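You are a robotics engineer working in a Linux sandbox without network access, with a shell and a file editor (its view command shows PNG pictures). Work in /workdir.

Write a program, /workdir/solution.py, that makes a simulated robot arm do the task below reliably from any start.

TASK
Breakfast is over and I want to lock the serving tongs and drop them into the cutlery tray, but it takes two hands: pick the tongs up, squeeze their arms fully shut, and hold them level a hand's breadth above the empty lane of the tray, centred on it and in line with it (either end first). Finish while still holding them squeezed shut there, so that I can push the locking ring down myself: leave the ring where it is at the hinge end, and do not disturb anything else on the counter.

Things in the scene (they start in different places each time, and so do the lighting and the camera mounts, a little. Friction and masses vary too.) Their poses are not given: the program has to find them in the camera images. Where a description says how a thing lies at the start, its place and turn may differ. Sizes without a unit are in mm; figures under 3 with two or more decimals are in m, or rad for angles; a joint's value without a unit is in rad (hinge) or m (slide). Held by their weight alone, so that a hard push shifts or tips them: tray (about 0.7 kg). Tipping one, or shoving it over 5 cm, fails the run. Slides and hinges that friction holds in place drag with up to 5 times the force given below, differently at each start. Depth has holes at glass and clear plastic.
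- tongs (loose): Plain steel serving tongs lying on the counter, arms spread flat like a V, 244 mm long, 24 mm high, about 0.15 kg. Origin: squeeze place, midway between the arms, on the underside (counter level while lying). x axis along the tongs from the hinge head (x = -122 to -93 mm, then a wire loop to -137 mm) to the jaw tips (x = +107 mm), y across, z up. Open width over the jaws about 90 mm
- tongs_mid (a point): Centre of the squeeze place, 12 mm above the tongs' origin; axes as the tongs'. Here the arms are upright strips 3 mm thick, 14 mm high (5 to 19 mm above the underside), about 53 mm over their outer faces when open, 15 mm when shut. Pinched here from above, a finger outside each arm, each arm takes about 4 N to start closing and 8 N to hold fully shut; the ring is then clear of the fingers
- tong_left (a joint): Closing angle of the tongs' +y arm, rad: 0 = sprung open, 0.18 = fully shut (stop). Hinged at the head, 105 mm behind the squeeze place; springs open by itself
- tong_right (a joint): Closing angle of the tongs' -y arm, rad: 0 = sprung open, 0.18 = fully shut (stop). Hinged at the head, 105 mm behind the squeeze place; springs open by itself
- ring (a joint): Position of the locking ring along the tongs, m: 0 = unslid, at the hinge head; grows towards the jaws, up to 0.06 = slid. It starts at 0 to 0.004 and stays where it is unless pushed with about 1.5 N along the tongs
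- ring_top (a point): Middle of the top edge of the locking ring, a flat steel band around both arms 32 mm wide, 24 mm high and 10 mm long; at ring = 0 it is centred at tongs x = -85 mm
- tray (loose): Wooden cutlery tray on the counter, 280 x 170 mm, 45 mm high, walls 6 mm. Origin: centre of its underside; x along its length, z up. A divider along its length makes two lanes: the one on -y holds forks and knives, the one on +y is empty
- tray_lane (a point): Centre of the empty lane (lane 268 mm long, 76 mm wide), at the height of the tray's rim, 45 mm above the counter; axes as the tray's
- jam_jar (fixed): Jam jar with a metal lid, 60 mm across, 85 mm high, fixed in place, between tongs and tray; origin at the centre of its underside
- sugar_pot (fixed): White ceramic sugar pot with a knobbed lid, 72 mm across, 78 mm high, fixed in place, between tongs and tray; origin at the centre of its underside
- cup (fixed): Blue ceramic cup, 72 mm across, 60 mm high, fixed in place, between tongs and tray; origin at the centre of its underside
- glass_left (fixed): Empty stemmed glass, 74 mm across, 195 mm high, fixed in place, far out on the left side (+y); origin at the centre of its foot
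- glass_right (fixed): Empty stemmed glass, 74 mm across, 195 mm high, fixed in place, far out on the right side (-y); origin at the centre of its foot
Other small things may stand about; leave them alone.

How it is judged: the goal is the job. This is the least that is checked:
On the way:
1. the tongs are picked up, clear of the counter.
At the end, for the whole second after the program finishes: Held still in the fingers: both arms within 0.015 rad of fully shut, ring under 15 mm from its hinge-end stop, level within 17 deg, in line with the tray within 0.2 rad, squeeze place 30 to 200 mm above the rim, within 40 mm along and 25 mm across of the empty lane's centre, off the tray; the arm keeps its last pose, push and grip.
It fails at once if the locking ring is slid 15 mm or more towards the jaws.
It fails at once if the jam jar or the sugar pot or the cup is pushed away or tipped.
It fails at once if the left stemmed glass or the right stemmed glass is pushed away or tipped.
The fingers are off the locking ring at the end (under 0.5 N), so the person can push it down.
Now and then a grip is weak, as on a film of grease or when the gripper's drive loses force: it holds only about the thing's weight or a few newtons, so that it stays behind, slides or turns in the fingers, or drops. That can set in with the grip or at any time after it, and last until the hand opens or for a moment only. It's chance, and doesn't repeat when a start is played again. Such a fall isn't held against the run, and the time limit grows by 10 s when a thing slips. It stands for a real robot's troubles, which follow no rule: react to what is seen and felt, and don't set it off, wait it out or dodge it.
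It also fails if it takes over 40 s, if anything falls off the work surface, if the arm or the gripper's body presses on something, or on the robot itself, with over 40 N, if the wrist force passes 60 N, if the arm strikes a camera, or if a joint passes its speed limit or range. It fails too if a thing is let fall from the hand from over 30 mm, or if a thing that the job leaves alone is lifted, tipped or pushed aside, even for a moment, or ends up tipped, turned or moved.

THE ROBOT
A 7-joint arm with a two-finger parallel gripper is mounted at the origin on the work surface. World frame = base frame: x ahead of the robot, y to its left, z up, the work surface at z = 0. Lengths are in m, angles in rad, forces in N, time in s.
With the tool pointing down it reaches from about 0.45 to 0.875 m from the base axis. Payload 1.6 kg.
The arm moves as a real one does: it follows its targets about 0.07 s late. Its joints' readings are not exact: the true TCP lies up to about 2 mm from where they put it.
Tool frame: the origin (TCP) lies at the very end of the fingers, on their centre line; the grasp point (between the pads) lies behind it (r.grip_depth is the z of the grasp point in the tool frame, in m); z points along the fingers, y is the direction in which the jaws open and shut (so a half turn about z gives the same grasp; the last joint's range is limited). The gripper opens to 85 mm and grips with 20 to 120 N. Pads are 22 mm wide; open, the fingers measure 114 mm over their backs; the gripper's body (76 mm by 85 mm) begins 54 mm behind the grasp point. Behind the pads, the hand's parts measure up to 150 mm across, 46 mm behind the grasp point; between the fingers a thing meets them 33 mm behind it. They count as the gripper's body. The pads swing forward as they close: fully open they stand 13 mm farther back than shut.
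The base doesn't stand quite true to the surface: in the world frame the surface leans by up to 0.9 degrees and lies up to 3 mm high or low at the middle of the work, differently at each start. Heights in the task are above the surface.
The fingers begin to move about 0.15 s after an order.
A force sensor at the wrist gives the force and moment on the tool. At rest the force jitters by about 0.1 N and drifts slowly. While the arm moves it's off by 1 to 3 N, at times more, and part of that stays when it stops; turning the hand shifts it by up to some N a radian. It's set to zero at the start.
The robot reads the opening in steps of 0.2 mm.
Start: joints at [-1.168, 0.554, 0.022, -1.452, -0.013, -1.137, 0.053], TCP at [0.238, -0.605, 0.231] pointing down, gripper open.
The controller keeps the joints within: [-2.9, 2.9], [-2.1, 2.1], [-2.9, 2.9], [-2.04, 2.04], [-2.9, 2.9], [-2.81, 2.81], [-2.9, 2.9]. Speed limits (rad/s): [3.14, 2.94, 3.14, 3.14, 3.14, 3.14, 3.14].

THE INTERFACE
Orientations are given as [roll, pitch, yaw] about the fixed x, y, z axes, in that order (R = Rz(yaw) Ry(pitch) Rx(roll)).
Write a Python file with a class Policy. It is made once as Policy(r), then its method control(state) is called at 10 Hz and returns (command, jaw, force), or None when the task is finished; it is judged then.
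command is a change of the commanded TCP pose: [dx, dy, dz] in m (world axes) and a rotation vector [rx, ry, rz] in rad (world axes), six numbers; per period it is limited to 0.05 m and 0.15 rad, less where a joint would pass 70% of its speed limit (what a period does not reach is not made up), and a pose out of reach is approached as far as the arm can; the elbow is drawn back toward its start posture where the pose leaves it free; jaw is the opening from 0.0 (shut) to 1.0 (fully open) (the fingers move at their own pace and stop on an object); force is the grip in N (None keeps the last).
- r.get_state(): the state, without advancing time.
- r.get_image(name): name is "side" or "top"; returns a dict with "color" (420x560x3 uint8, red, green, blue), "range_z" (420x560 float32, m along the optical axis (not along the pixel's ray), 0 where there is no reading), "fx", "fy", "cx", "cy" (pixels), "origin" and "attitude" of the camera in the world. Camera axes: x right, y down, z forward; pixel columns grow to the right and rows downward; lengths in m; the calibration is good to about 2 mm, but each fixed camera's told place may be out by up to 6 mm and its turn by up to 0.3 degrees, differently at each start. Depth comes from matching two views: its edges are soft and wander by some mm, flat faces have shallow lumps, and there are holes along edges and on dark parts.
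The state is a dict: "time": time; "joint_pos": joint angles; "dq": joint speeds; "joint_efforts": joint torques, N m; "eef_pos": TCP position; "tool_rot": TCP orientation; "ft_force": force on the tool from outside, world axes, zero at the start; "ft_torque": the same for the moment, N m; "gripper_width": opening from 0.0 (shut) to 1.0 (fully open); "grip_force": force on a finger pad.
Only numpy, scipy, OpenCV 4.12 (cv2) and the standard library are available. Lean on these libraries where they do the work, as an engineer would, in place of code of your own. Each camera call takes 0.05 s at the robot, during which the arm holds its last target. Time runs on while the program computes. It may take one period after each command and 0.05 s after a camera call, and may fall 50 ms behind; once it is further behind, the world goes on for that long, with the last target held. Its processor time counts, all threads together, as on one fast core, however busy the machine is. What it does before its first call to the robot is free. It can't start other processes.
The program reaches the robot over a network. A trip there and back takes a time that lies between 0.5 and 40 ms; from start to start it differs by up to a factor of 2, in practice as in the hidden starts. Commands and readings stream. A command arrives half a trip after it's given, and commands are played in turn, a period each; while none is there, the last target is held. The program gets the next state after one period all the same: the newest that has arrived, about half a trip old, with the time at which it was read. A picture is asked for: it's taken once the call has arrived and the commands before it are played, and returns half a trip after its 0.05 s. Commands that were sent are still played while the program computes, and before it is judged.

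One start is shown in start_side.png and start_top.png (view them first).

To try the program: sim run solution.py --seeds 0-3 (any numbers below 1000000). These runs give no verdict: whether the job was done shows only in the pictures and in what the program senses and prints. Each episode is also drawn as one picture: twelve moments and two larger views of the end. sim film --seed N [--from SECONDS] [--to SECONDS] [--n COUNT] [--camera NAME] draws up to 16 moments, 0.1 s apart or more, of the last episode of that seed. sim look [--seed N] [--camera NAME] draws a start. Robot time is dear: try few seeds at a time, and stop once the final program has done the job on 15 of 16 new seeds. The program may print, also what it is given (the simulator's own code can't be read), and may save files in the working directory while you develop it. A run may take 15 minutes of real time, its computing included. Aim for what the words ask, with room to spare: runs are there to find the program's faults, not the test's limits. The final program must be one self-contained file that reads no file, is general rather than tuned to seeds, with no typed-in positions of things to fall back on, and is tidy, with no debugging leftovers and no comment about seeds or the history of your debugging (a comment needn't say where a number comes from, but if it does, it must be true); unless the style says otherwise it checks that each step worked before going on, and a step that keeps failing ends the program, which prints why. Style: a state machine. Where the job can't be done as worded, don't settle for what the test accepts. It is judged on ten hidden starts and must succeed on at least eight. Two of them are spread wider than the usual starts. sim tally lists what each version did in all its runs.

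View /workdir/start_side.png

View /workdir/start_top.png

```bash
cd /workdir; ls -la; sim --help; sim run --help; sim look --help; sim film --help; nproc; python3 -V
```

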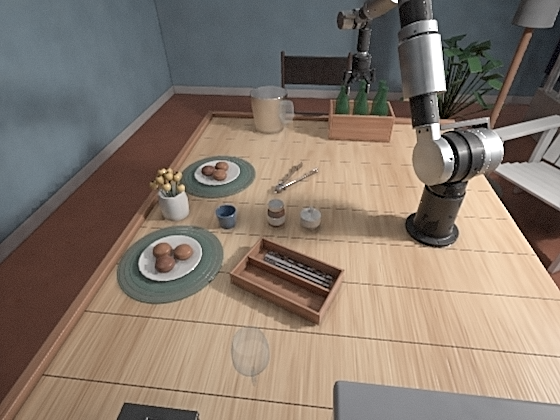

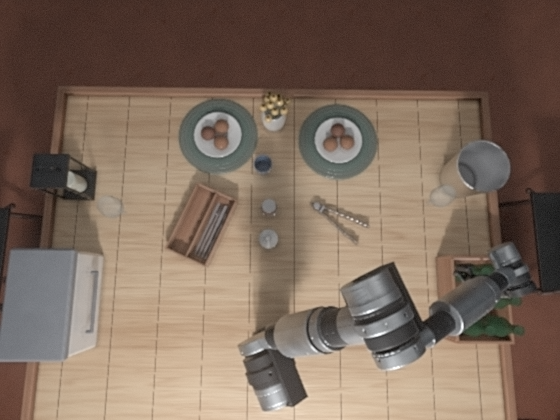

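```text
total 684
drwxr-xr-x  3 agent agent   4096 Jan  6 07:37 .
drwxr-xr-x 23 root  root    4096 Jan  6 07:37 ..
drwxr-xr-x  2 agent agent   4096 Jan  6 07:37 pics
-rw-r--r--  1 agent agent 366772 Jan  1  1970 start_side.png
-rw-r--r--  1 agent agent 317215 Jan  1  1970 start_top.png
usage: sim [-h] {run,look,film,tally} ...

positional arguments:
  {run,look,film,tally}

options:
  -h, --help            show this help message and exit
usage: sim run [-h] [--seeds SEEDS] [--film] program

positional arguments:
  program

options:
  -h, --help     show this help message and exit
  --seeds SEEDS
  --film
usage: sim look [-h] [--seed SEED] [--camera CAMERA]

options:
  -h, --help       show this help message and exit
  --seed SEED
  --camera CAMERA
usage: sim film [-h] [--seed SEED] [--from START] [--to STOP] [--n N]
                [--camera CAMERA]

options:
  -h, --help       show this help message and exit
  --seed SEED
  --from START
  --to STOP
  --n N
  --camera CAMERA
4
Python 3.13.15
```

```bash
cd /workdir; mkdir -p data; cat > cap.py <<'E'
import numpy as np, pickle, os, time
class Policy:
    def __init__(s,r):
        s.r=r
    def control(s,st):
        r=s.r
        d={n:[r.get_image(n) for _ in range(4)] for n in('top','side')}
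        d['st']=st
        print(st, r.grip_depth, [a for a in dir(r) if a[0]!='_'])
        for n in('top','side'): print({k:v for k,v in d[n][0].items() if k not in('color','range_z')})
        pickle.dump(d,open('/workdir/data/c_%d.pkl'%int(abs(d['top'][0]['origin'][0]*1e7)),'wb'))
        return None
E
sim run cap.py --seeds 0-7 | cut -c1-900; ls -lrt data pics
```

```text
seed 0: ran (1.77 s)
  peaks (forces smoothed over 0.04 s; joint_speed as a share of its limit): {'wrist_N': 0.03, 'joint_speed': 0.0}
  printed:
    {'time': 0.0, 'joint_pos': array([-1.16779296,  0.5537157 ,  0.0224676 , -1.45153864, -0.0129225 ,
           -1.13657261,  0.05280236]), 'dq': array([-0.00214207, -0.00077702, -0.00149528,  0.00073511,  0.00075575,
            0.00186563,  0.00060827]), 'joint_efforts': array([-2.41051488e-01, -4.53238734e+01, -1.65110783e+00,  1.43150506e+01,
           -5.42302667e-01,  2.99946051e-03,  5.60776959e-02]), 'eef_pos': array([ 0.23802081, -0.60483912,  0.23124253]), 'tool_rot': array([-3.14150627e+00,  9.37009502e-05, -1.19586937e+00]), 'ft_force': array([0., 0., 0.]), 'ft_torque': array([-0.00194126, -0.00125568, -0.00291996]), 'grip_force': 0.0, 'gripper_width': 0.9992622950819672} -0.0187 ['Unreachable', 'get_image', 'get_state', 'grip_depth']
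    {'fx': 376.4080779230215, 'fy': 376.4080779230215, 'cx': 278.26119956853654, 'cy': 214.2553614549084, 'origin': array([ 0.25168637, -0.03188261,  1.46310735]), 'attitude': array([-2.96220835,  0.00733301, -1.57809743])}
    {'fx': 331.30765330488873, 'fy': 331.30765330488873, 'cx': 282.1351809196778, 'cy': 207.05384499322602, 'origin': array([0.41486183, 0.88251157, 0.75321009]), 'attitude': array([-2.22374691, -0.01603697, -3.02731695])}
seed 1: ran (1.78 s)
  peaks (forces smoothed over 0.04 s; joint_speed as a share of its limit): {'wrist_N': 0.02, 'joint_speed': 0.0}
  printed:
    {'time': 0.0, 'joint_pos': array([-1.16782164,  0.55371572,  0.02245734, -1.45253381, -0.01292646,
           -1.13656686,  0.05279951]), 'dq': array([-0.00176012,  0.00011886,  0.00218984,  0.00174056,  0.00123524,
            0.00175038,  0.00102671]), 'joint_efforts': array([ 4.10936858e-01, -4.53955842e+01, -1.41171476e+00,  1.27374627e+01,
           -4.60371227e-01,  1.98838818e-02,  5.51294584e-02]), 'eef_pos': array([ 0.23780425, -0.60440863,  0.2308666 ]), 'tool_rot': array([-3.14156188e+00,  1.08163474e-03, -1.19589054e+00]), 'ft_force': array([0., 0., 0.]), 'ft_torque': array([ 0.00288144, -0.00659261,  0.00195049]), 'grip_force': 0.0, 'gripper_width': 0.9992622950819672} -0.0187 ['Unreachable', 'get_image', 'get_state', 'grip_depth']
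    {'fx': 376.4080779230215, 'fy': 376.4080779230215, 'cx': 278.26119956853654, 'cy': 214.2553614549084, 'origin': array([ 0.25222856, -0.00787498,  1.48459184]), 'attitude': array([-2.96781144,  0.00426043, -1.59070476])}
    {'fx': 331.30765330488873, 'fy': 331.30765330488873, 'cx': 282.1351809196778, 'cy': 207.05384499322602, 'origin': array([0.42364555, 0.90372058, 0.7575462 ]), 'attitude': array([-2.22339495,  0.00476525, -3.05731714])}
seed 2: ran (1.79 s)
  peaks (forces smoothed over 0.04 s; joint_speed as a share of its limit): {'wrist_N': 0.03, 'joint_speed': 0.0}
  printed:
    {'time': 0.0, 'joint_pos': array([-1.16778265,  0.55371766,  0.02246679, -1.45153879, -0.0129229 ,
           -1.13656764,  0.05280039]), 'dq': array([ 0.00125813,  0.00085959,  0.00138274, -0.00119967,  0.00130809,
            0.0004067 ,  0.00048677]), 'joint_efforts': array([-3.87206946e-01, -4.52885484e+01, -1.75973404e+00,  1.43202402e+01,
           -5.32145811e-01,  8.34247792e-03, -9.73617782e-03]), 'eef_pos': array([ 0.23802706, -0.60483808,  0.23124126]), 'tool_rot': array([-3.14150686e+00,  9.08231770e-05, -1.19585761e+00]), 'ft_force': array([0., 0., 0.]), 'ft_torque': array([ 0.00072568,  0.00378593, -0.00206196]), 'grip_force': 0.0, 'gripper_width': 0.9992622950819672} -0.0187 ['Unreachable', 'get_image', 'get_state', 'grip_depth']
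    {'fx': 376.4080779230215, 'fy': 376.4080779230215, 'cx': 278.26119956853654, 'cy': 214.2553614549084, 'origin': array([ 0.24130726, -0.00760747,  1.48570471]), 'attitude': array([-2.95565365, -0.01236932, -1.55643918])}
    {'fx': 331.30765330488873, 'fy': 331.30765330488873, 'cx': 282.1351809196778, 'cy': 207.05384499322602, 'origin': array([0.4084465 , 0.89887664, 0.78788475]), 'attitude': array([-2.23769778e+00,  1.15239687e-03, -3.02013327e+00])}
seed 3: ran (1.79 s)
  peaks (forces smoothed over 0.04 s; joint_speed as a share of its limit): {'wrist_N': 0.03, 'joint_speed': 0.0}
  printed:
    {'time': 0.0, 'joint_pos': array([-1.16777101,  0.55371812,  0.02246903, -1.45153874, -0.01291725,
           -1.13656808,  0.05280076]), 'dq': array([ 3.36859417e-04,  1.20259310e-03, -4.79271446e-05, -1.17629298e-03,
           -2.99883380e-04, -1.07731322e-03,  3.71973116e-04]), 'joint_efforts': array([-8.72627857e-01, -4.56630376e+01, -1.88366791e+00,  1.41811774e+01,
           -5.46629778e-01,  2.37897832e-02,  6.78480214e-02]), 'eef_pos': array([ 0.2380367 , -0.6048341 ,  0.23124063]), 'tool_rot': array([-3.14150060e+00,  9.19694949e-05, -1.19584681e+00]), 'ft_force': array([0., 0., 0.]), 'ft_torque': array([-0.00191773, -0.00266599, -0.00407676]), 'grip_force': 0.0, 'gripper_width': 0.9992622950819672} -0.0187 ['Unreachable', 'get_image', 'get_state', 'grip_depth']
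    {'fx': 376.4080779230215, 'fy': 376.4080779230215, 'cx': 278.26119956853654, 'cy': 214.2553614549084, 'origin': array([ 0.23615195, -0.01534928,  1.48165626]), 'attitude': array([-2.96812497,  0.00784717, -1.5475634 ])}
    {'fx': 331.30765330488873, 'fy': 331.30765330488873, 'cx': 282.1351809196778, 'cy': 207.05384499322602, 'origin': array([0.38314265, 0.90941308, 0.74371559]), 'attitude': array([-2.18927869,  0.00738964, -3.03219818])}
seed 4: ran (1.79 s)
  peaks (forces smoothed over 0.04 s; joint_speed as a share of its limit): {'wrist_N': 0.02, 'joint_speed': 0.0}
  printed:
    {'time': 0.0, 'joint_pos': array([-1.16781716,  0.55371822,  0.02245975, -1.45153763, -0.01292523,
           -1.13656797,  0.05279764]), 'dq': array([-6.39387721e-04, -9.57673030e-04, -1.29298236e-03,  7.38980332e-04,
            1.29288876e-03, -8.65146300e-05, -1.69277300e-04]), 'joint_efforts': array([ 3.40054384e-01, -4.56300743e+01, -1.54047702e+00,  1.42717711e+01,
           -5.31311003e-01,  7.47519790e-02, -2.44842586e-02]), 'eef_pos': array([ 0.2380018 , -0.60484804,  0.23124181]), 'tool_rot': array([-3.14151265e+00,  9.03430768e-05, -1.19589438e+00]), 'ft_force': array([0., 0., 0.]), 'ft_torque': array([ 0.00757223, -0.0054387 ,  0.00813171]), 'grip_force': 0.0, 'gripper_width': 0.9992622950819672} -0.0187 ['Unreachable', 'get_image', 'get_state', 'grip_depth']
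    {'fx': 376.4080779230215, 'fy': 376.4080779230215, 'cx': 278.26119956853654, 'cy': 214.2553614549084, 'origin': array([ 0.24796964, -0.01826057,  1.4902128 ]), 'attitude': array([-2.96299795,  0.00764008, -1.55906538])}
    {'fx': 331.30765330488873, 'fy': 331.30765330488873, 'cx': 282.1351809196778, 'cy': 207.05384499322602, 'origin': array([0.43668759, 0.87800181, 0.77319194]), 'attitude': array([-2.23150717, -0.01474048, -3.07711783])}
seed 5: ran (1.81 s)
  peaks (forces smoothed over 0.04 s; joint_speed as a share of its limit): {'wrist_N': 0.02, 'joint_speed': 0.0}
  printed:
    {'time': 0.0, 'joint_pos': array([-1.16778579,  0.5537146 ,  0.02246626, -1.45253945, -0.01292112,
           -1.13657213,  0.05279726]), 'dq': array([-0.00116993, -0.00200595,  0.00064457, -0.00050846,  0.00091957,
           -0.00271317, -0.00119239]), 'joint_efforts': array([-2.98408438e-01, -4.52107661e+01, -1.66247137e+00,  1.26425127e+01,
           -5.70378600e-01, -2.08433704e-03,  8.09233475e-02]), 'eef_pos': array([ 0.23783054, -0.60439414,  0.23086449]), 'tool_rot': array([-3.14155287e+00,  1.09180176e-03, -1.19584703e+00]), 'ft_force': array([0., 0., 0.]), 'ft_torque': array([-0.00063994,  0.00171292,  0.00274583]), 'grip_force': 0.0, 'gripper_width': 0.9992622950819672} -0.0187 ['Unreachable', 'get_image', 'get_state', 'grip_depth']
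    {'fx': 376.4080779230215, 'fy': 376.4080779230215, 'cx': 278.26119956853654, 'cy': 214.2553614549084, 'origin': array([ 0.24416244, -0.01622816,  1.47187024]), 'attitude': array([-2.96543174e+00,  1.34222497e-04, -1.58683922e+00])}
    {'fx': 331.30765330488873, 'fy': 331.30765330488873, 'cx': 282.1351809196778, 'cy': 207.05384499322602, 'origin': array([0.3974766 , 0.88988649, 0.7737345 ]), 'attitude': array([-2.22097286,  0.02286044, -3.0480231 ])}
seed 6: ran (1.82 s)
  peaks (forces smoothed over 0.04 s; joint_speed as a share of its limit): {'wrist_N': 0.02, 'joint_speed': 0.0}
  printed:
    {'time': 0.0, 'joint_pos': array([-1.16781612,  0.55371508,  0.02245882, -1.45153951, -0.01292738,
           -1.1365675 ,  0.05279981]), 'dq': array([ 0.00011487, -0.00078779, -0.00057308,  0.00047978,  0.00056772,
            0.00060726,  0.00035398]), 'joint_efforts': array([ 3.30424057e-01, -4.53108299e+01, -1.47555806e+00,  1.43161656e+01,
           -5.71106860e-01,  3.65522325e-02,  1.26126142e-02]), 'eef_pos': array([ 0.23800112, -0.60484766,  0.23124327]), 'tool_rot': array([-3.14151507e+00,  8.84946641e-05, -1.19589538e+00]), 'ft_force': array([0., 0., 0.]), 'ft_torque': array([0.00333136, 0.00121232, 0.00154511]), 'grip_force': 0.0, 'gripper_width': 0.9992622950819672} -0.0187 ['Unreachable', 'get_image', 'get_state', 'grip_depth']
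    {'fx': 376.4080779230215, 'fy': 376.4080779230215, 'cx': 278.26119956853654, 'cy': 214.2553614549084, 'origin': array([ 0.28671404, -0.02710387,  1.47973005]), 'attitude': array([-2.98523575e+00, -1.25708701e-03, -1.55815359e+00])}
    {'fx': 331.30765330488873, 'fy': 331.30765330488873, 'cx': 282.1351809196778, 'cy': 207.05384499322602, 'origin': array([0.4229416 , 0.88734895, 0.76188936]), 'attitude': array([-2.20688194, -0.02945356, -3.04575146])}
seed 7: ran (1.79 s)
  peaks (forces smoothed over 0.04 s; joint_speed as a share of its limit): {'wrist_N': 0.02, 'joint_speed': 0.0}
  printed:
    {'time': 0.0, 'joint_pos': array([-1.1677762 ,  0.55371595,  0.02246714, -1.45253808, -0.01291973,
           -1.13657101,  0.0527997 ]), 'dq': array([ 2.04386634e-05,  9.51326599e-05,  1.62079420e-03, -1.42870912e-03,
            8.97441902e-04,  8.41892857e-04, -8.51150582e-04]), 'joint_efforts': array([ -0.68828045, -45.32508345,  -1.86616379,  12.76629023,
            -0.57406626,  -0.06147386,   0.0605536 ]), 'eef_pos': array([ 0.23783756, -0.6043924 ,  0.23086403]), 'tool_rot': array([-3.14155106e+00,  1.09073828e-03, -1.19583972e+00]), 'ft_force': array([0., 0., 0.]), 'ft_torque': array([-0.0040665 ,  0.00272327,  0.00737752]), 'grip_force': 0.0, 'gripper_width': 0.9992622950819672} -0.0187 ['Unreachable', 'get_image', 'get_state', 'grip_depth']
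    {'fx': 376.4080779230215, 'fy': 376.4080779230215, 'cx': 278.26119956853654, 'cy': 214.2553614549084, 'origin': array([ 0.22030158, -0.03636823,  1.46486004]), 'attitude': array([-2.94328437,  0.02001623, -1.54125264])}
    {'fx': 331.30765330488873, 'fy': 331.30765330488873, 'cx': 282.1351809196778, 'cy': 207.05384499322602, 'origin': array([0.39082488, 0.8751367 , 0.77498166]), 'attitude': array([-2.25736485,  0.03063164, -3.0534094 ])}
8 run
pics:
total 0

data:
total 102944
-rw-r--r-- 1 agent agent 13174142 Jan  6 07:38 c_2516863.pkl
-rw-r--r-- 1 agent agent 13174142 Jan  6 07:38 c_2413072.pkl
-rw-r--r-- 1 agent agent 13174142 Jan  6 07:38 c_2361519.pkl
-rw-r--r-- 1 agent agent 13174142 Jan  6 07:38 c_2522285.pkl
-rw-r--r-- 1 agent agent 13174142 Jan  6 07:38 c_2203015.pkl
-rw-r--r-- 1 agent agent 13174142 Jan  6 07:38 c_2441624.pkl
-rw-r--r-- 1 agent agent 13174142 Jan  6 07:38 c_2479696.pkl
-rw-r--r-- 1 agent agent 13174142 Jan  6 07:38 c_2867140.pkl
```

```bash
cd /workdir; cat > v.py <<'E'
import numpy as np, pickle, glob, cv2
from scipy.spatial.transform import Rotation as Ro
F=sorted(glob.glob('data/c_*.pkl'))
def load(i): return pickle.load(open(F[i],'rb'))
def cloud(im,z=None):
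    z=im['range_z'] if z is None else z
    v,u=np.mgrid[:420,:560]
    P=np.stack([(u-im['cx'])/im['fx']*z,(v-im['cy'])/im['fy']*z,z],-1)
    return P@Ro.from_euler('xyz',im['attitude']).as_matrix().T+im['origin']
if __name__=='__main__':
    rows=[];rows2=[];full=[]
    for i in range(len(F)):
        d=load(i); im=d['top'][0]
        full.append(im['color'])
        P=cloud(im); h=np.clip((P[...,2]+.01)/.07,0,1)
        hc=cv2.applyColorMap((h*255).astype(np.uint8),cv2.COLORMAP_TURBO); hc[im['range_z']==0]=0
        a=np.hstack([im['color'][150:290,140:420,::-1],hc[150:290,140:420]])
        rows.append(cv2.resize(a,None,fx=3,fy=3,interpolation=cv2.INTER_NEAREST))
    cv2.imwrite('a.png',np.vstack(rows[:4]));cv2.imwrite('b.png',np.vstack(rows[4:8]))
    cv2.imwrite('c.png',np.vstack([np.hstack(full[:4]),np.hstack(full[4:8])])[...,::-1])
E
python3 v.py
```

View /workdir/a.png

View /workdir/c.png

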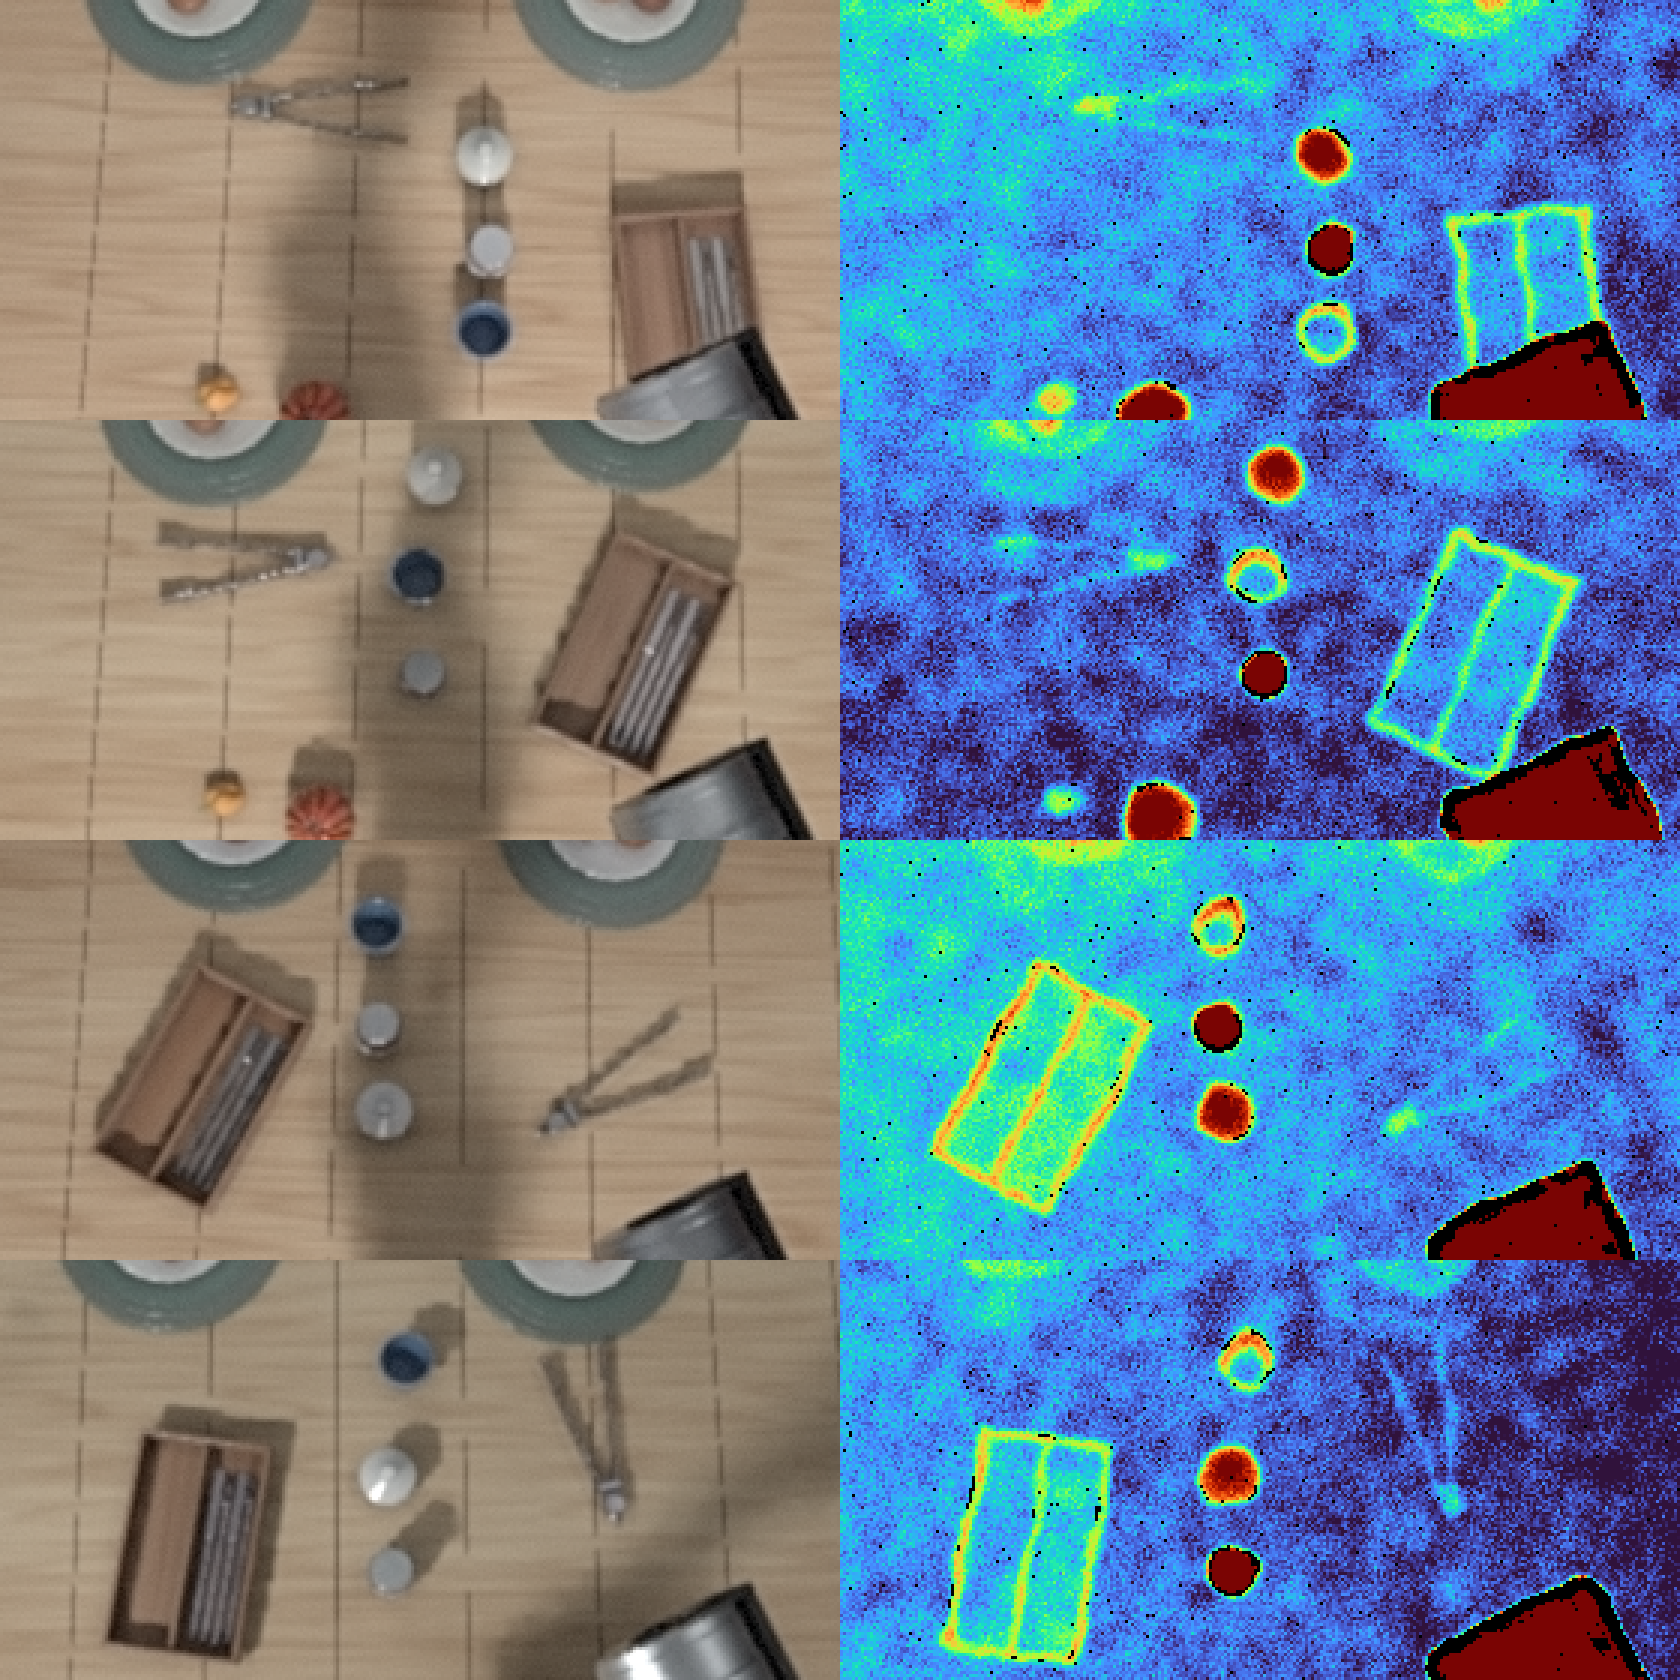

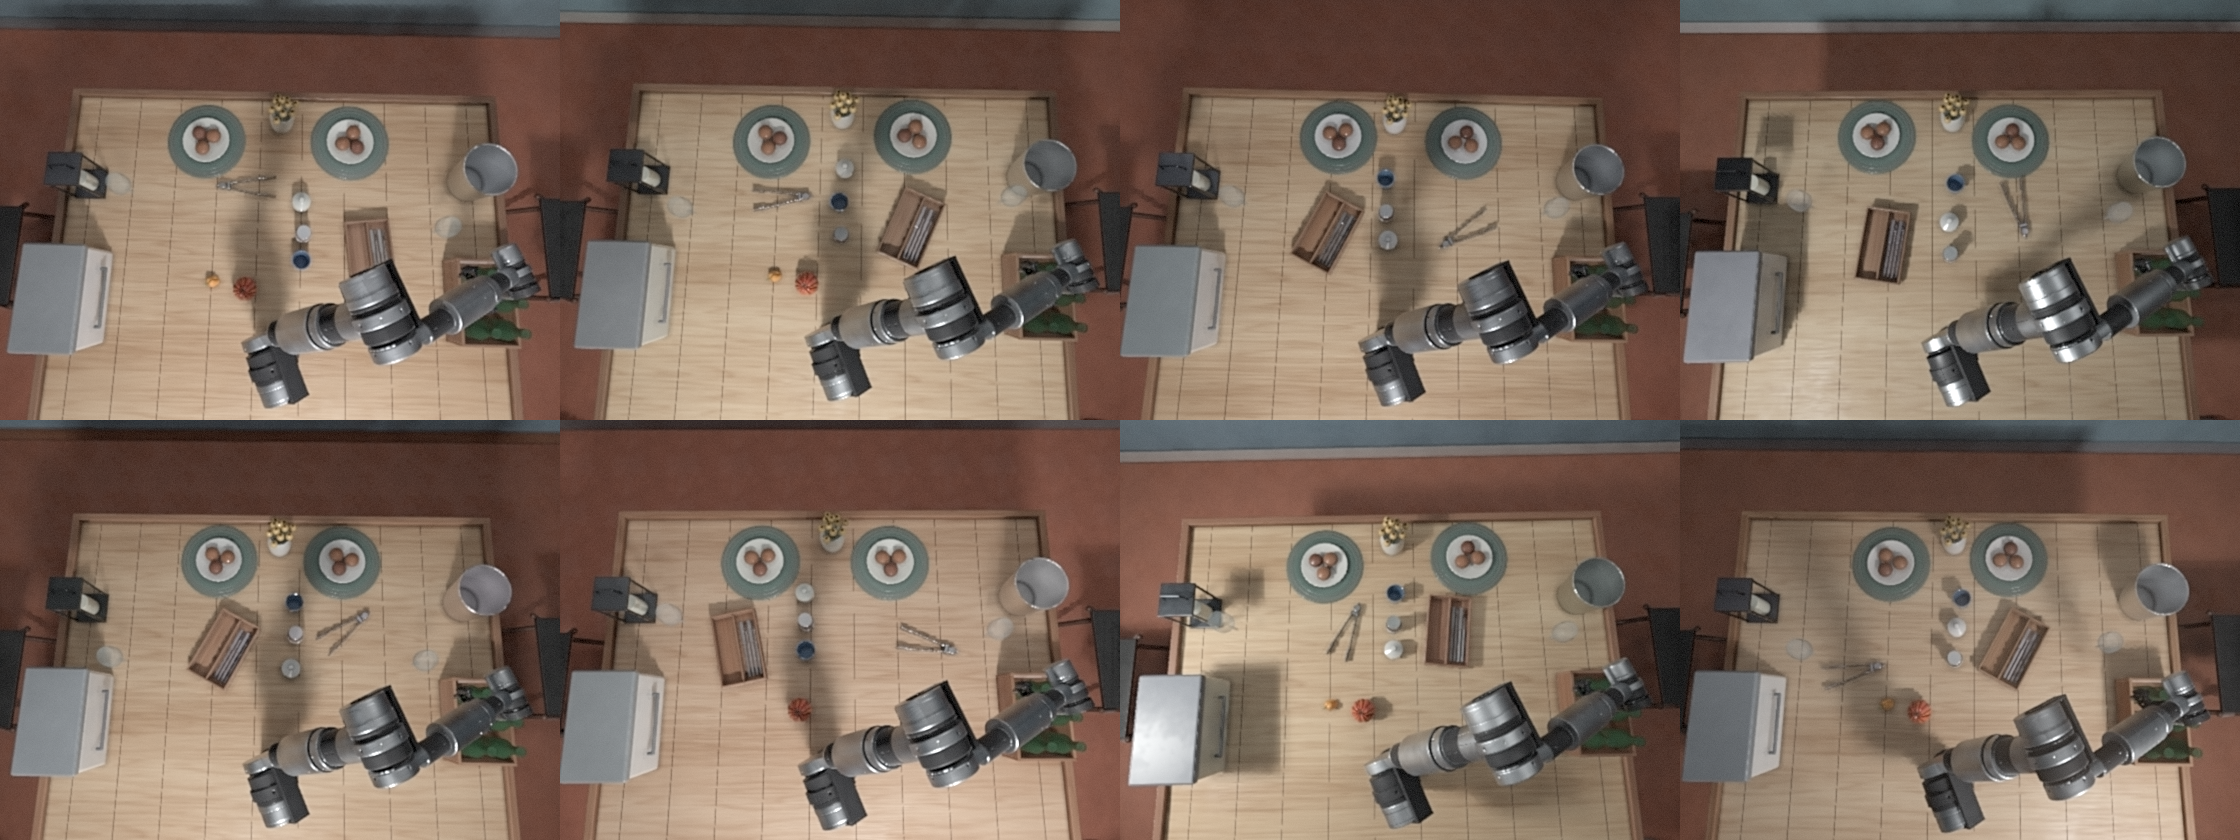

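```bash
cd /workdir; cat > v2.py <<'E'
from v import *
import sys
def proj(im,P):
    Q=(P-im['origin'])@Ro.from_euler('xyz',im['attitude']).as_matrix()
    return (Q[...,0]/Q[...,2]*im['fx']+im['cx']).astype('f4'),(Q[...,1]/Q[...,2]*im['fy']+im['cy']).astype('f4')
C=[(.69,.15),(.66,.2),(.53,-.3),(.62,-.23),(.6,-.23),(.56,-.36),(.58,.2),(.45,.36)]
rows=[]
for i in range(8):
    d=load(i); row=[]
    X,Y=np.mgrid[.2:-.2:-.00125,.2:-.2:-.00125]
    G=np.stack([X+C[i][0],Y+C[i][1],X*0+.012],-1)
    for n in('top','side'):
        ims=d[n]; im=ims[0]
        col=np.mean([k['color'] for k in ims],0).astype('f4')
        Z=np.array([k['range_z'] for k in ims]); z=Z.sum(0)/np.maximum((Z>0).sum(0),1)
        if i==0: 
            ok=(Z>0).all(0); print(n,'temporal',np.median(Z.std(0,ddof=1)[ok]), np.median(np.std([k['color'] for k in ims],0,ddof=1)), np.std(cv2.GaussianBlur(np.where(ok,Z[0]-Z[1],0),(0,0),3)[150:250,150:400]))
        h=cloud(im,z)[...,2].astype('f4'); 
        u,v=proj(im,G)
        c=cv2.remap(col,u,v,cv2.INTER_CUBIC).clip(0,255)
        H=cv2.remap(h,u,v,cv2.INTER_NEAREST); H0=H.copy(); H-=np.median(H)
        hc=cv2.applyColorMap((np.clip((H+.008)/.035,0,1)*255).astype(np.uint8),cv2.COLORMAP_TURBO); hc[H0>.5]=0
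        s=c/c.sum(-1,keepdims=True); s=s[...,0]-s[...,2]
        s=np.clip(s/.2*255,0,255).astype('u1')
        row+=[c.astype('u1')[...,::-1],cv2.cvtColor(s,cv2.COLOR_GRAY2BGR),hc]
    rows.append(np.hstack(row))
cv2.imwrite('a.png',np.vstack(rows[:4]));cv2.imwrite('b.png',np.vstack(rows[4:8]))
E
python3 v2.py
```

View /workdir/a.png

View /workdir/b.png

```text
top temporal 0.003846019 1.707825127659933 0.0017567204
side temporal 0.002642151 1.707825127659933 0.0025094678
/workdir/v2.py:23: RuntimeWarning: invalid value encountered in divide
  s=c/c.sum(-1,keepdims=True); s=s[...,0]-s[...,2]
/workdir/v2.py:24: RuntimeWarning: invalid value encountered in cast
  s=np.clip(s/.2*255,0,255).astype('u1')
```

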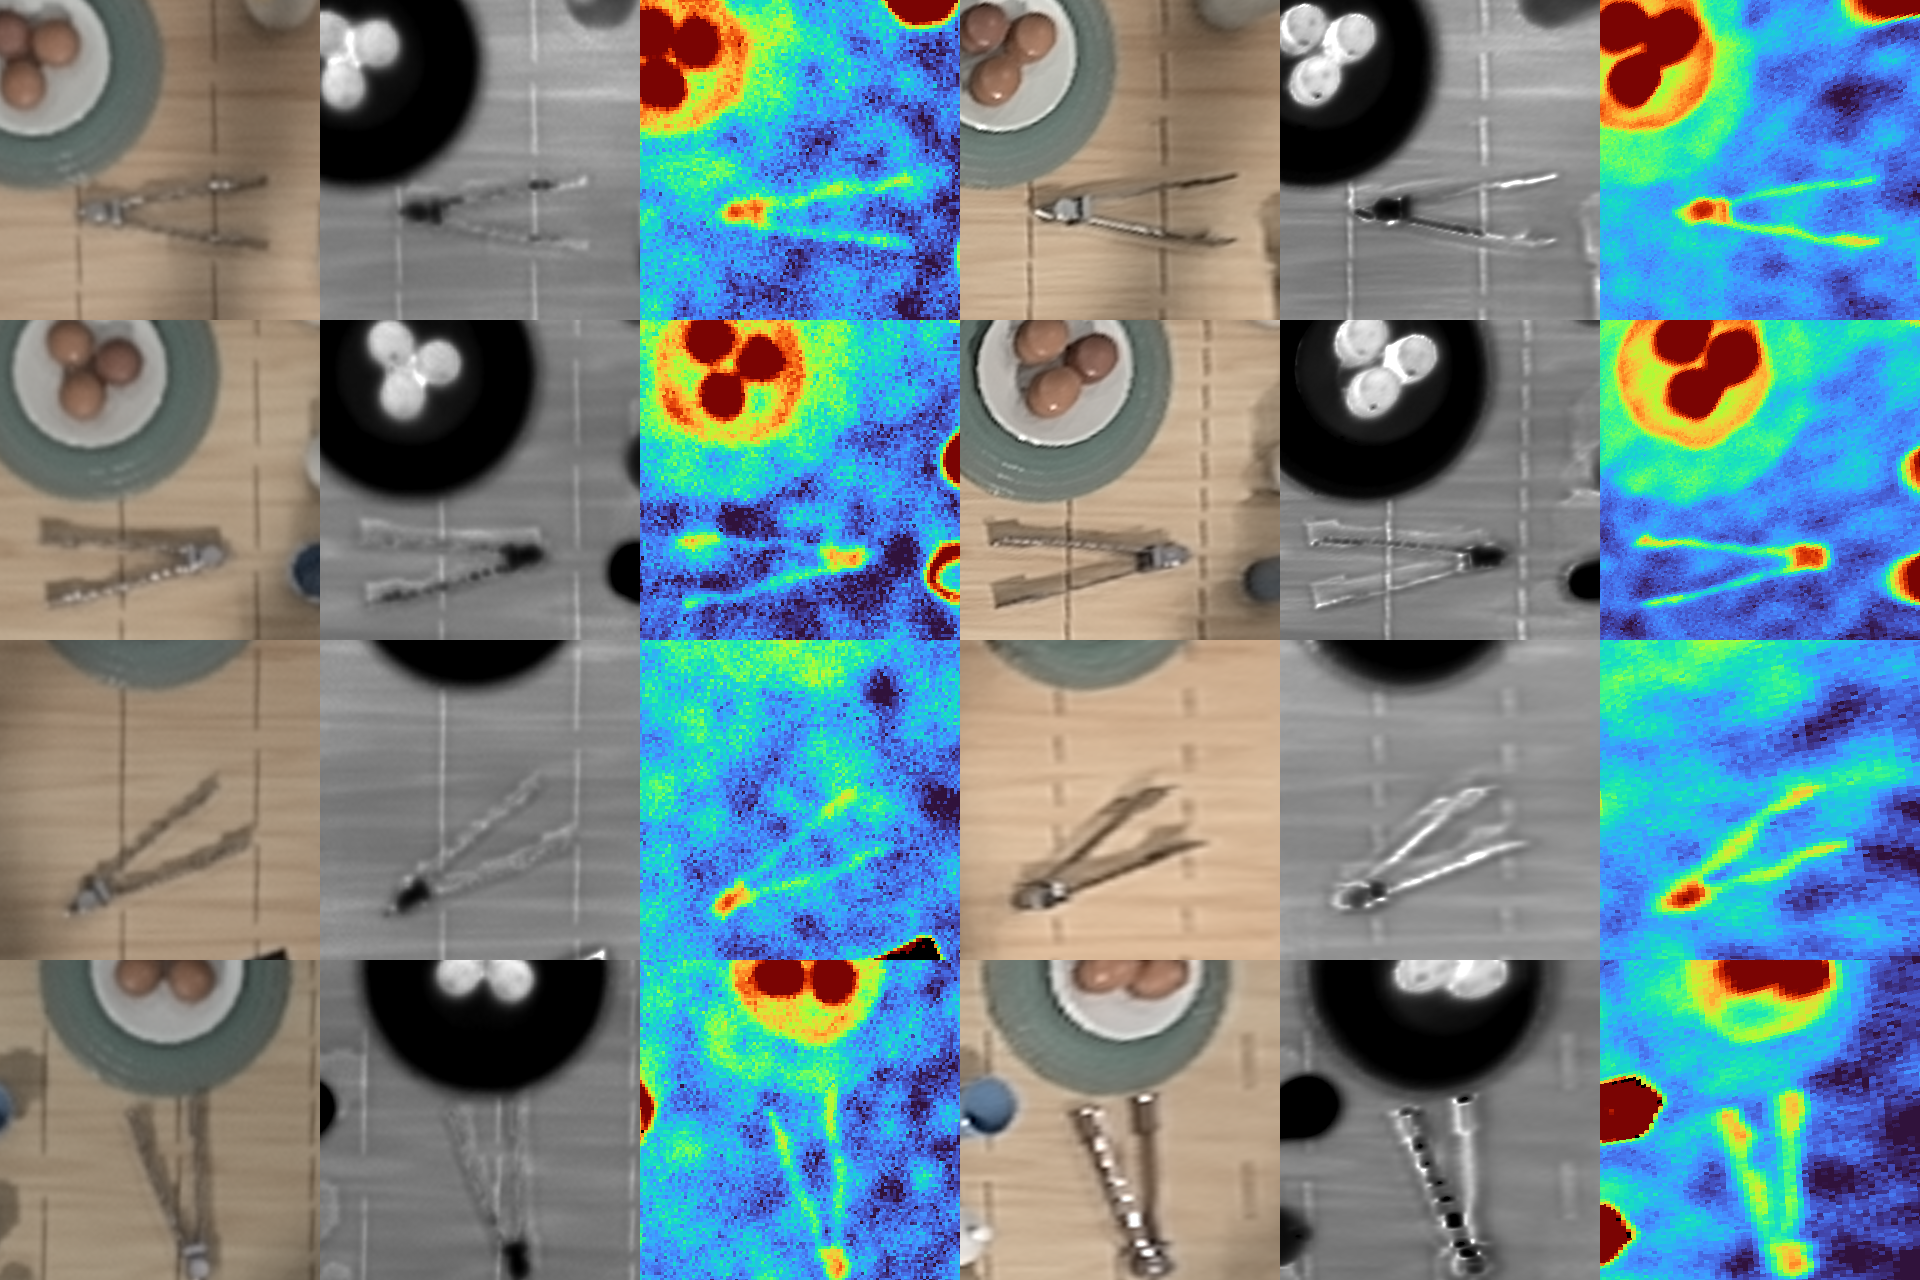

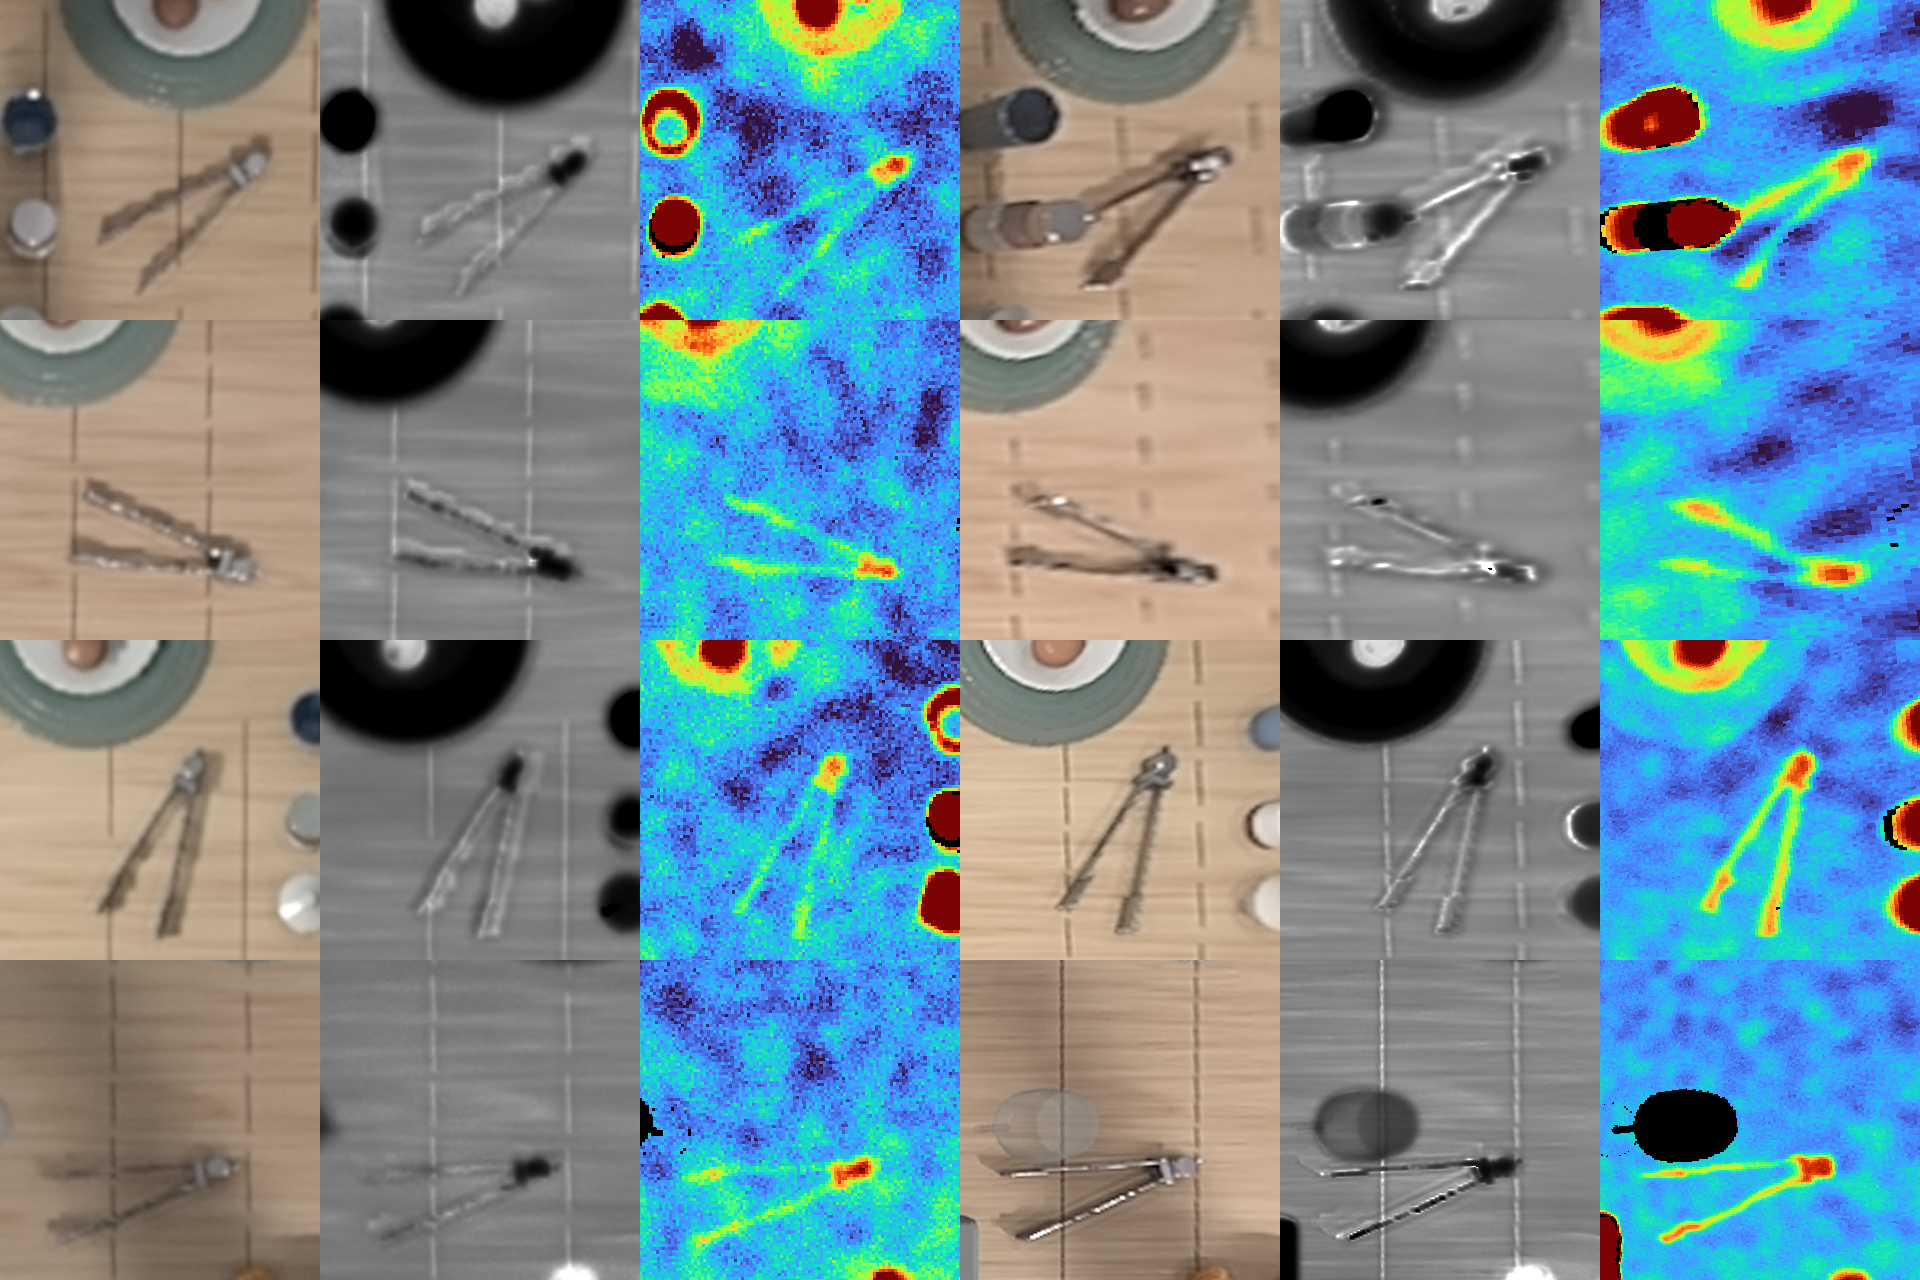

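```bash
cd /workdir; cat > per.py <<'E'
import cv2
import numpy as np
from scipy.optimize import least_squares, minimize
from scipy.spatial.transform import Rotation

CELL = 0.004
AREA_X, AREA_Y = (0.20, 0.95), (-0.66, 0.66)
GRID = np.stack(np.meshgrid(np.arange(*AREA_X, CELL), np.arange(*AREA_Y, CELL), indexing="ij"), -1)
TRAY_HEIGHT, TRAY_HALF, LANE_OFFSET = 0.045, (0.137, 0.082), 0.041

def wrap(angle, period=2 * np.pi):
    return (angle + period / 2) % period - period / 2

def turn(xy, yaw):
    c, s = np.cos(yaw), np.sin(yaw)
    return np.asarray(xy) @ np.array([[c, s], [-s, c]])

def to_world(xy, pose):
    return turn(xy, pose[2]) + pose[:2]

def to_local(xy, pose):
    return turn(xy - np.asarray(pose[:2]), -pose[2])

class View:
    def __init__(self, frames):
        self.cam = cam = frames[0]
        self.rot = Rotation.from_euler("xyz", cam["attitude"]).as_matrix()
        depths = np.array([f["range_z"] for f in frames])
        count = (depths > 0).sum(0)
        self.valid = count > len(frames) // 2
        self.depth = depths.sum(0) / np.maximum(count, 1)
        v, u = np.indices(self.depth.shape)
        rays = np.dstack([(u - cam["cx"]) / cam["fx"], (v - cam["cy"]) / cam["fy"], np.ones(u.shape)])
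        self.points = (rays * self.depth[..., None]) @ self.rot.T + cam["origin"]
        self.plane = self.fit_counter()
        self.height = np.where(self.valid, self.points[..., 2] - self.counter(self.points), 0).astype("f4")

    def fit_counter(self):
        p = self.points[::3, ::3][self.valid[::3, ::3]]
        p = p[(p[:, 0] > 0.2) & (p[:, 0] < 0.8) & (abs(p[:, 1]) < 0.55) & (abs(p[:, 2]) < 0.03)]
        a = np.c_[p[:, :2], np.ones(len(p))]
        plane = np.array([0, 0, np.median(p[:, 2])])
        for band in (0.015, 0.008, 0.005, 0.005):
            keep = abs(a @ plane - p[:, 2]) < band
            plane = np.linalg.lstsq(a[keep], p[keep, 2], rcond=None)[0]
        return plane

    def counter(self, xy):
        return xy[..., :2] @ self.plane[:2] + self.plane[2]

    def pixels(self, points):
        q = (points - self.cam["origin"]) @ self.rot
        return ((q[..., 0] / q[..., 2] * self.cam["fx"] + self.cam["cx"]).astype("f4"),
                (q[..., 1] / q[..., 2] * self.cam["fy"] + self.cam["cy"]).astype("f4"))

    def sample(self, image, xy, height):
        return cv2.remap(image, *self.pixels(np.dstack([xy, self.counter(xy) + height])), cv2.INTER_LINEAR)

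def search(image, shape, radius, yaws):
    n = int(radius / CELL)
    offsets = (np.indices((2 * n + 1, 2 * n + 1)).transpose(1, 2, 0) - n) * CELL
    best = (-np.inf, None)
    for yaw in yaws:
        kernel = shape(turn(offsets, -yaw)).astype("f4")
        _, score, _, (j, i) = cv2.minMaxLoc(cv2.filter2D(image, -1, kernel, borderType=cv2.BORDER_CONSTANT))
        if score > best[0]:
            best = (score, np.array([*GRID[i, j], yaw]))
    return best

def tongs_shape(xy, blur=0.005):
    x, y = xy[..., 0], abs(xy[..., 1])
    beyond = lambda lo, hi: np.maximum(0, np.maximum(lo - x, x - hi))
    arms = np.hypot(y - (0.025 + 0.182 * x), beyond(-0.09, 0.104))
    head = np.hypot(np.maximum(0, y - 0.008), beyond(-0.117, -0.085))
    return np.maximum(np.exp(-0.5 * (arms / blur) ** 2), 1.8 * np.exp(-0.5 * (head / blur) ** 2))

def high_pass(image, weight, sigma):
    blur = lambda a: cv2.GaussianBlur(a, (0, 0), sigma)
    return (image - blur(image * weight) / np.maximum(blur(weight), 1e-3)) * weight

def relief(view, xy, cell):
    height = view.sample(view.height, xy, 0.015)
    blocked = view.sample(((view.height > 0.035) | ~view.valid).astype("f4"), xy, 0.015) > 0.05
    size = 2 * round(0.012 / cell) + 1
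    free = 1 - cv2.dilate(blocked.astype("f4"), np.ones((size, size)))
    return high_pass(height, free, 0.012 / cell), free

def find_tongs(views):
    image = sum(np.clip(relief(v, GRID, CELL)[0], -0.005, 0.005) for v in views)
    def kernel(xy):
        k = tongs_shape(xy).astype("f4")
        return high_pass(k, np.ones_like(k), 3)
    score, start = search(image, kernel, 0.15, np.arange(-np.pi, np.pi, np.pi / 36))
    cell = 0.003
    patch = np.stack(np.meshgrid(np.arange(-0.16, 0.14, cell), np.arange(-0.075, 0.0751, cell), indexing="ij"), -1)
    model = tongs_shape(patch).astype("f4")
    out = []
    for view in views:
        def misfit(pose):
            seen, free = relief(view, to_world(patch, pose), cell)
            wanted = high_pass(model, free, 0.012 / cell)
            return -(seen * wanted).sum() / (np.linalg.norm(seen) * np.linalg.norm(wanted) + 1e-9)
        fit = minimize(misfit, start, method="Nelder-Mead", options=dict(
            initial_simplex=start + np.vstack([np.zeros(3), np.diag([0.006, 0.006, 0.05])]), xatol=5e-4, fatol=1e-3))
        out.append((fit.x, -fit.fun, relief(view, to_world(patch, fit.x), cell)[1][model>.5].mean()))
    return score, start, out

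def wall_distance(xy):
    x, y = abs(xy[..., 0]), abs(xy[..., 1])
    long_walls = np.hypot(np.minimum(y, abs(y - TRAY_HALF[1])), np.maximum(0, x - TRAY_HALF[0]))
    end_walls = np.hypot(x - TRAY_HALF[0], np.maximum(0, y - TRAY_HALF[1]))
    return np.minimum(long_walls, end_walls)

def find_tray(views):
    clouds = [v.points[(v.height > 0.022) & (v.height < 0.055)][:, :2] for v in views]
    edges = [np.append(a, a[-1] + CELL) - CELL / 2 for a in (GRID[:, 0, 0], GRID[0, :, 1])]
    image = sum((np.histogram2d(*c.T, bins=edges)[0] > 0).astype("f4") for c in clouds)
    def kernel(xy):
        d = wall_distance(xy)
        return np.exp(-0.5 * (d / 0.006) ** 2) - 0.3 * np.exp(-0.5 * (d / 0.02) ** 2)
    score, start = search(image, kernel, 0.19, np.arange(-np.pi / 2, np.pi / 2, np.pi / 45))
    out = []
    for cloud in clouds:
        near = cloud[wall_distance(to_local(cloud, start)) < 0.02]
        fit = least_squares(lambda pose: wall_distance(to_local(near, pose)), start, loss="soft_l1", f_scale=0.004, x_scale=[1, 1, 8])
        out.append((fit.x, len(near), np.median(fit.fun)))
    return score, start, out
E
cat > t.py <<'E'
from v import *
from per import *
import time
cv2.setNumThreads(1)
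np.set_printoptions(precision=4,suppress=True)
for i in range(len(F)):
    d=load(i); t=time.time(); V=[View(d[n]) for n in('top','side')]; t1=time.time()
    s,p,o=find_tongs(V); t2=time.time(); s2,p2,o2=find_tray(V); t3=time.time()
    print(i,'planes',[ (v.plane[:2], round(v.counter(np.array([.6,0])),4)) for v in V], np.array([t1-t,t2-t1,t3-t2]))
    print('  tongs %.2f'%s,p,'diff',o[1][0]-o[0][0],np.array([o[0][1:],o[1][1:]]).ravel())
    print('  tray %.2f'%s2,p2,'diff',o2[1][0]-o2[0][0],np.array([o2[0][1:],o2[1][1:]]).ravel())
E
python3 t.py
```

```text
0 planes [(array([0.0127, 0.0107]), np.float64(0.0035)), (array([0.0096, 0.0127]), np.float64(0.006))] [0.0448 0.289  0.1346]
  tongs 1.19 [ 0.62    0.124  -1.5708] diff [ 0.      0.0117 -0.0141] [0.6527 1.     0.7963 0.7492]
  tray 325.36 [ 0.356  -0.344   0.0349] diff [ 0.0027  0.0125 -0.0198] [447.       0.0031 947.       0.0031]
1 planes [(array([0.0161, 0.0011]), np.float64(-0.0006)), (array([ 0.0181, -0.0005]), np.float64(0.0015))] [0.0346 0.2589 0.1278]
  tongs 1.43 [0.552  0.244  1.6581] diff [-0.0019  0.0017  0.0246] [0.6287 1.     0.8068 0.8563]
  tray 523.61 [ 0.444 -0.28  -0.384] diff [-0.0038  0.0076 -0.0089] [ 594.        0.0023 1002.        0.0032]
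2 planes [(array([0.0087, 0.0105]), np.float64(0.0065)), (array([0.0079, 0.0132]), np.float64(-0.0037))] [0.0194 0.2604 0.1375]
  tongs 1.13 [ 0.46   -0.304  -1.0472] diff [0.0054 0.0015 0.0148] [0.6302 1.     0.6988 0.8165]
  tray 742.40 [ 0.44    0.256  -0.4538] diff [-0.      0.0055  0.0046] [ 798.        0.0029 1980.        0.0023]
3 planes [(array([0.0011, 0.0138]), np.float64(-0.0013)), (array([0.0019, 0.016 ]), np.float64(-0.0025))] [0.0214 0.2615 0.1281]
  tongs 1.07 [ 0.54   -0.252   0.1745] diff [-0.0007  0.0012 -0.0478] [0.6467 1.     0.4744 0.8853]
  tray 645.14 [ 0.388   0.272  -0.1745] diff [-0.0022  0.0016  0.0085] [ 594.        0.0024 2211.        0.0023]
4 planes [(array([-0.0071, -0.0021]), np.float64(0.0003)), (array([-0.009 ,  0.0001]), np.float64(-0.0062))] [0.0261 0.2684 0.1295]
  tongs 0.88 [0.464  0.176  2.8798] diff [-0.0037 -0.0058  0.0413] [0.3396 1.     0.4871 0.3991]
  tray 660.15 [ 0.456   0.208  -0.4538] diff [ 0.0035  0.0012 -0.006 ] [ 625.        0.0025 1968.        0.0023]
5 planes [(array([0.0016, 0.0104]), np.float64(0.0044)), (array([-0.0018,  0.0116]), np.float64(0.0024))] [0.0212 0.2705 0.1319]
  tongs 0.78 [ 0.464   0.34   -2.7053] diff [ 0.0029 -0.0022 -0.1059] [0.4594 0.8547 0.3961 0.211 ]
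  tray 644.13 [0.46   0.364  0.2443] diff [-0.0086  0.0047 -0.0076] [ 826.        0.0028 2613.        0.0022]
6 planes [(array([-0.011 ,  0.0041]), np.float64(-0.0001)), (array([-0.0124, -0.0017]), np.float64(-0.0062))] [0.0227 0.2646 0.1264]
  tongs 1.00 [0.52   0.196  2.7053] diff [ 0.009  -0.0119 -0.0061] [0.6173 0.9557 0.8084 0.7248]
  tray 419.58 [ 0.52   -0.208  -0.1047] diff [ 0.0041 -0.0102  0.0027] [ 528.        0.0025 1010.        0.0024]
7 planes [(array([-0.0083, -0.0021]), np.float64(0.0006)), (array([-0.005 ,  0.0017]), np.float64(0.0033))] [0.0168 0.2505 0.1275]
  tongs 1.19 [0.364  0.396  1.8326] diff [0.0056 0.0044 0.0059] [0.6602 1.     0.8231 0.7431]
  tray 439.09 [ 0.464  -0.236  -0.5236] diff [-0.002   0.0098 -0.0127] [ 464.        0.0024 1061.        0.0033]
```

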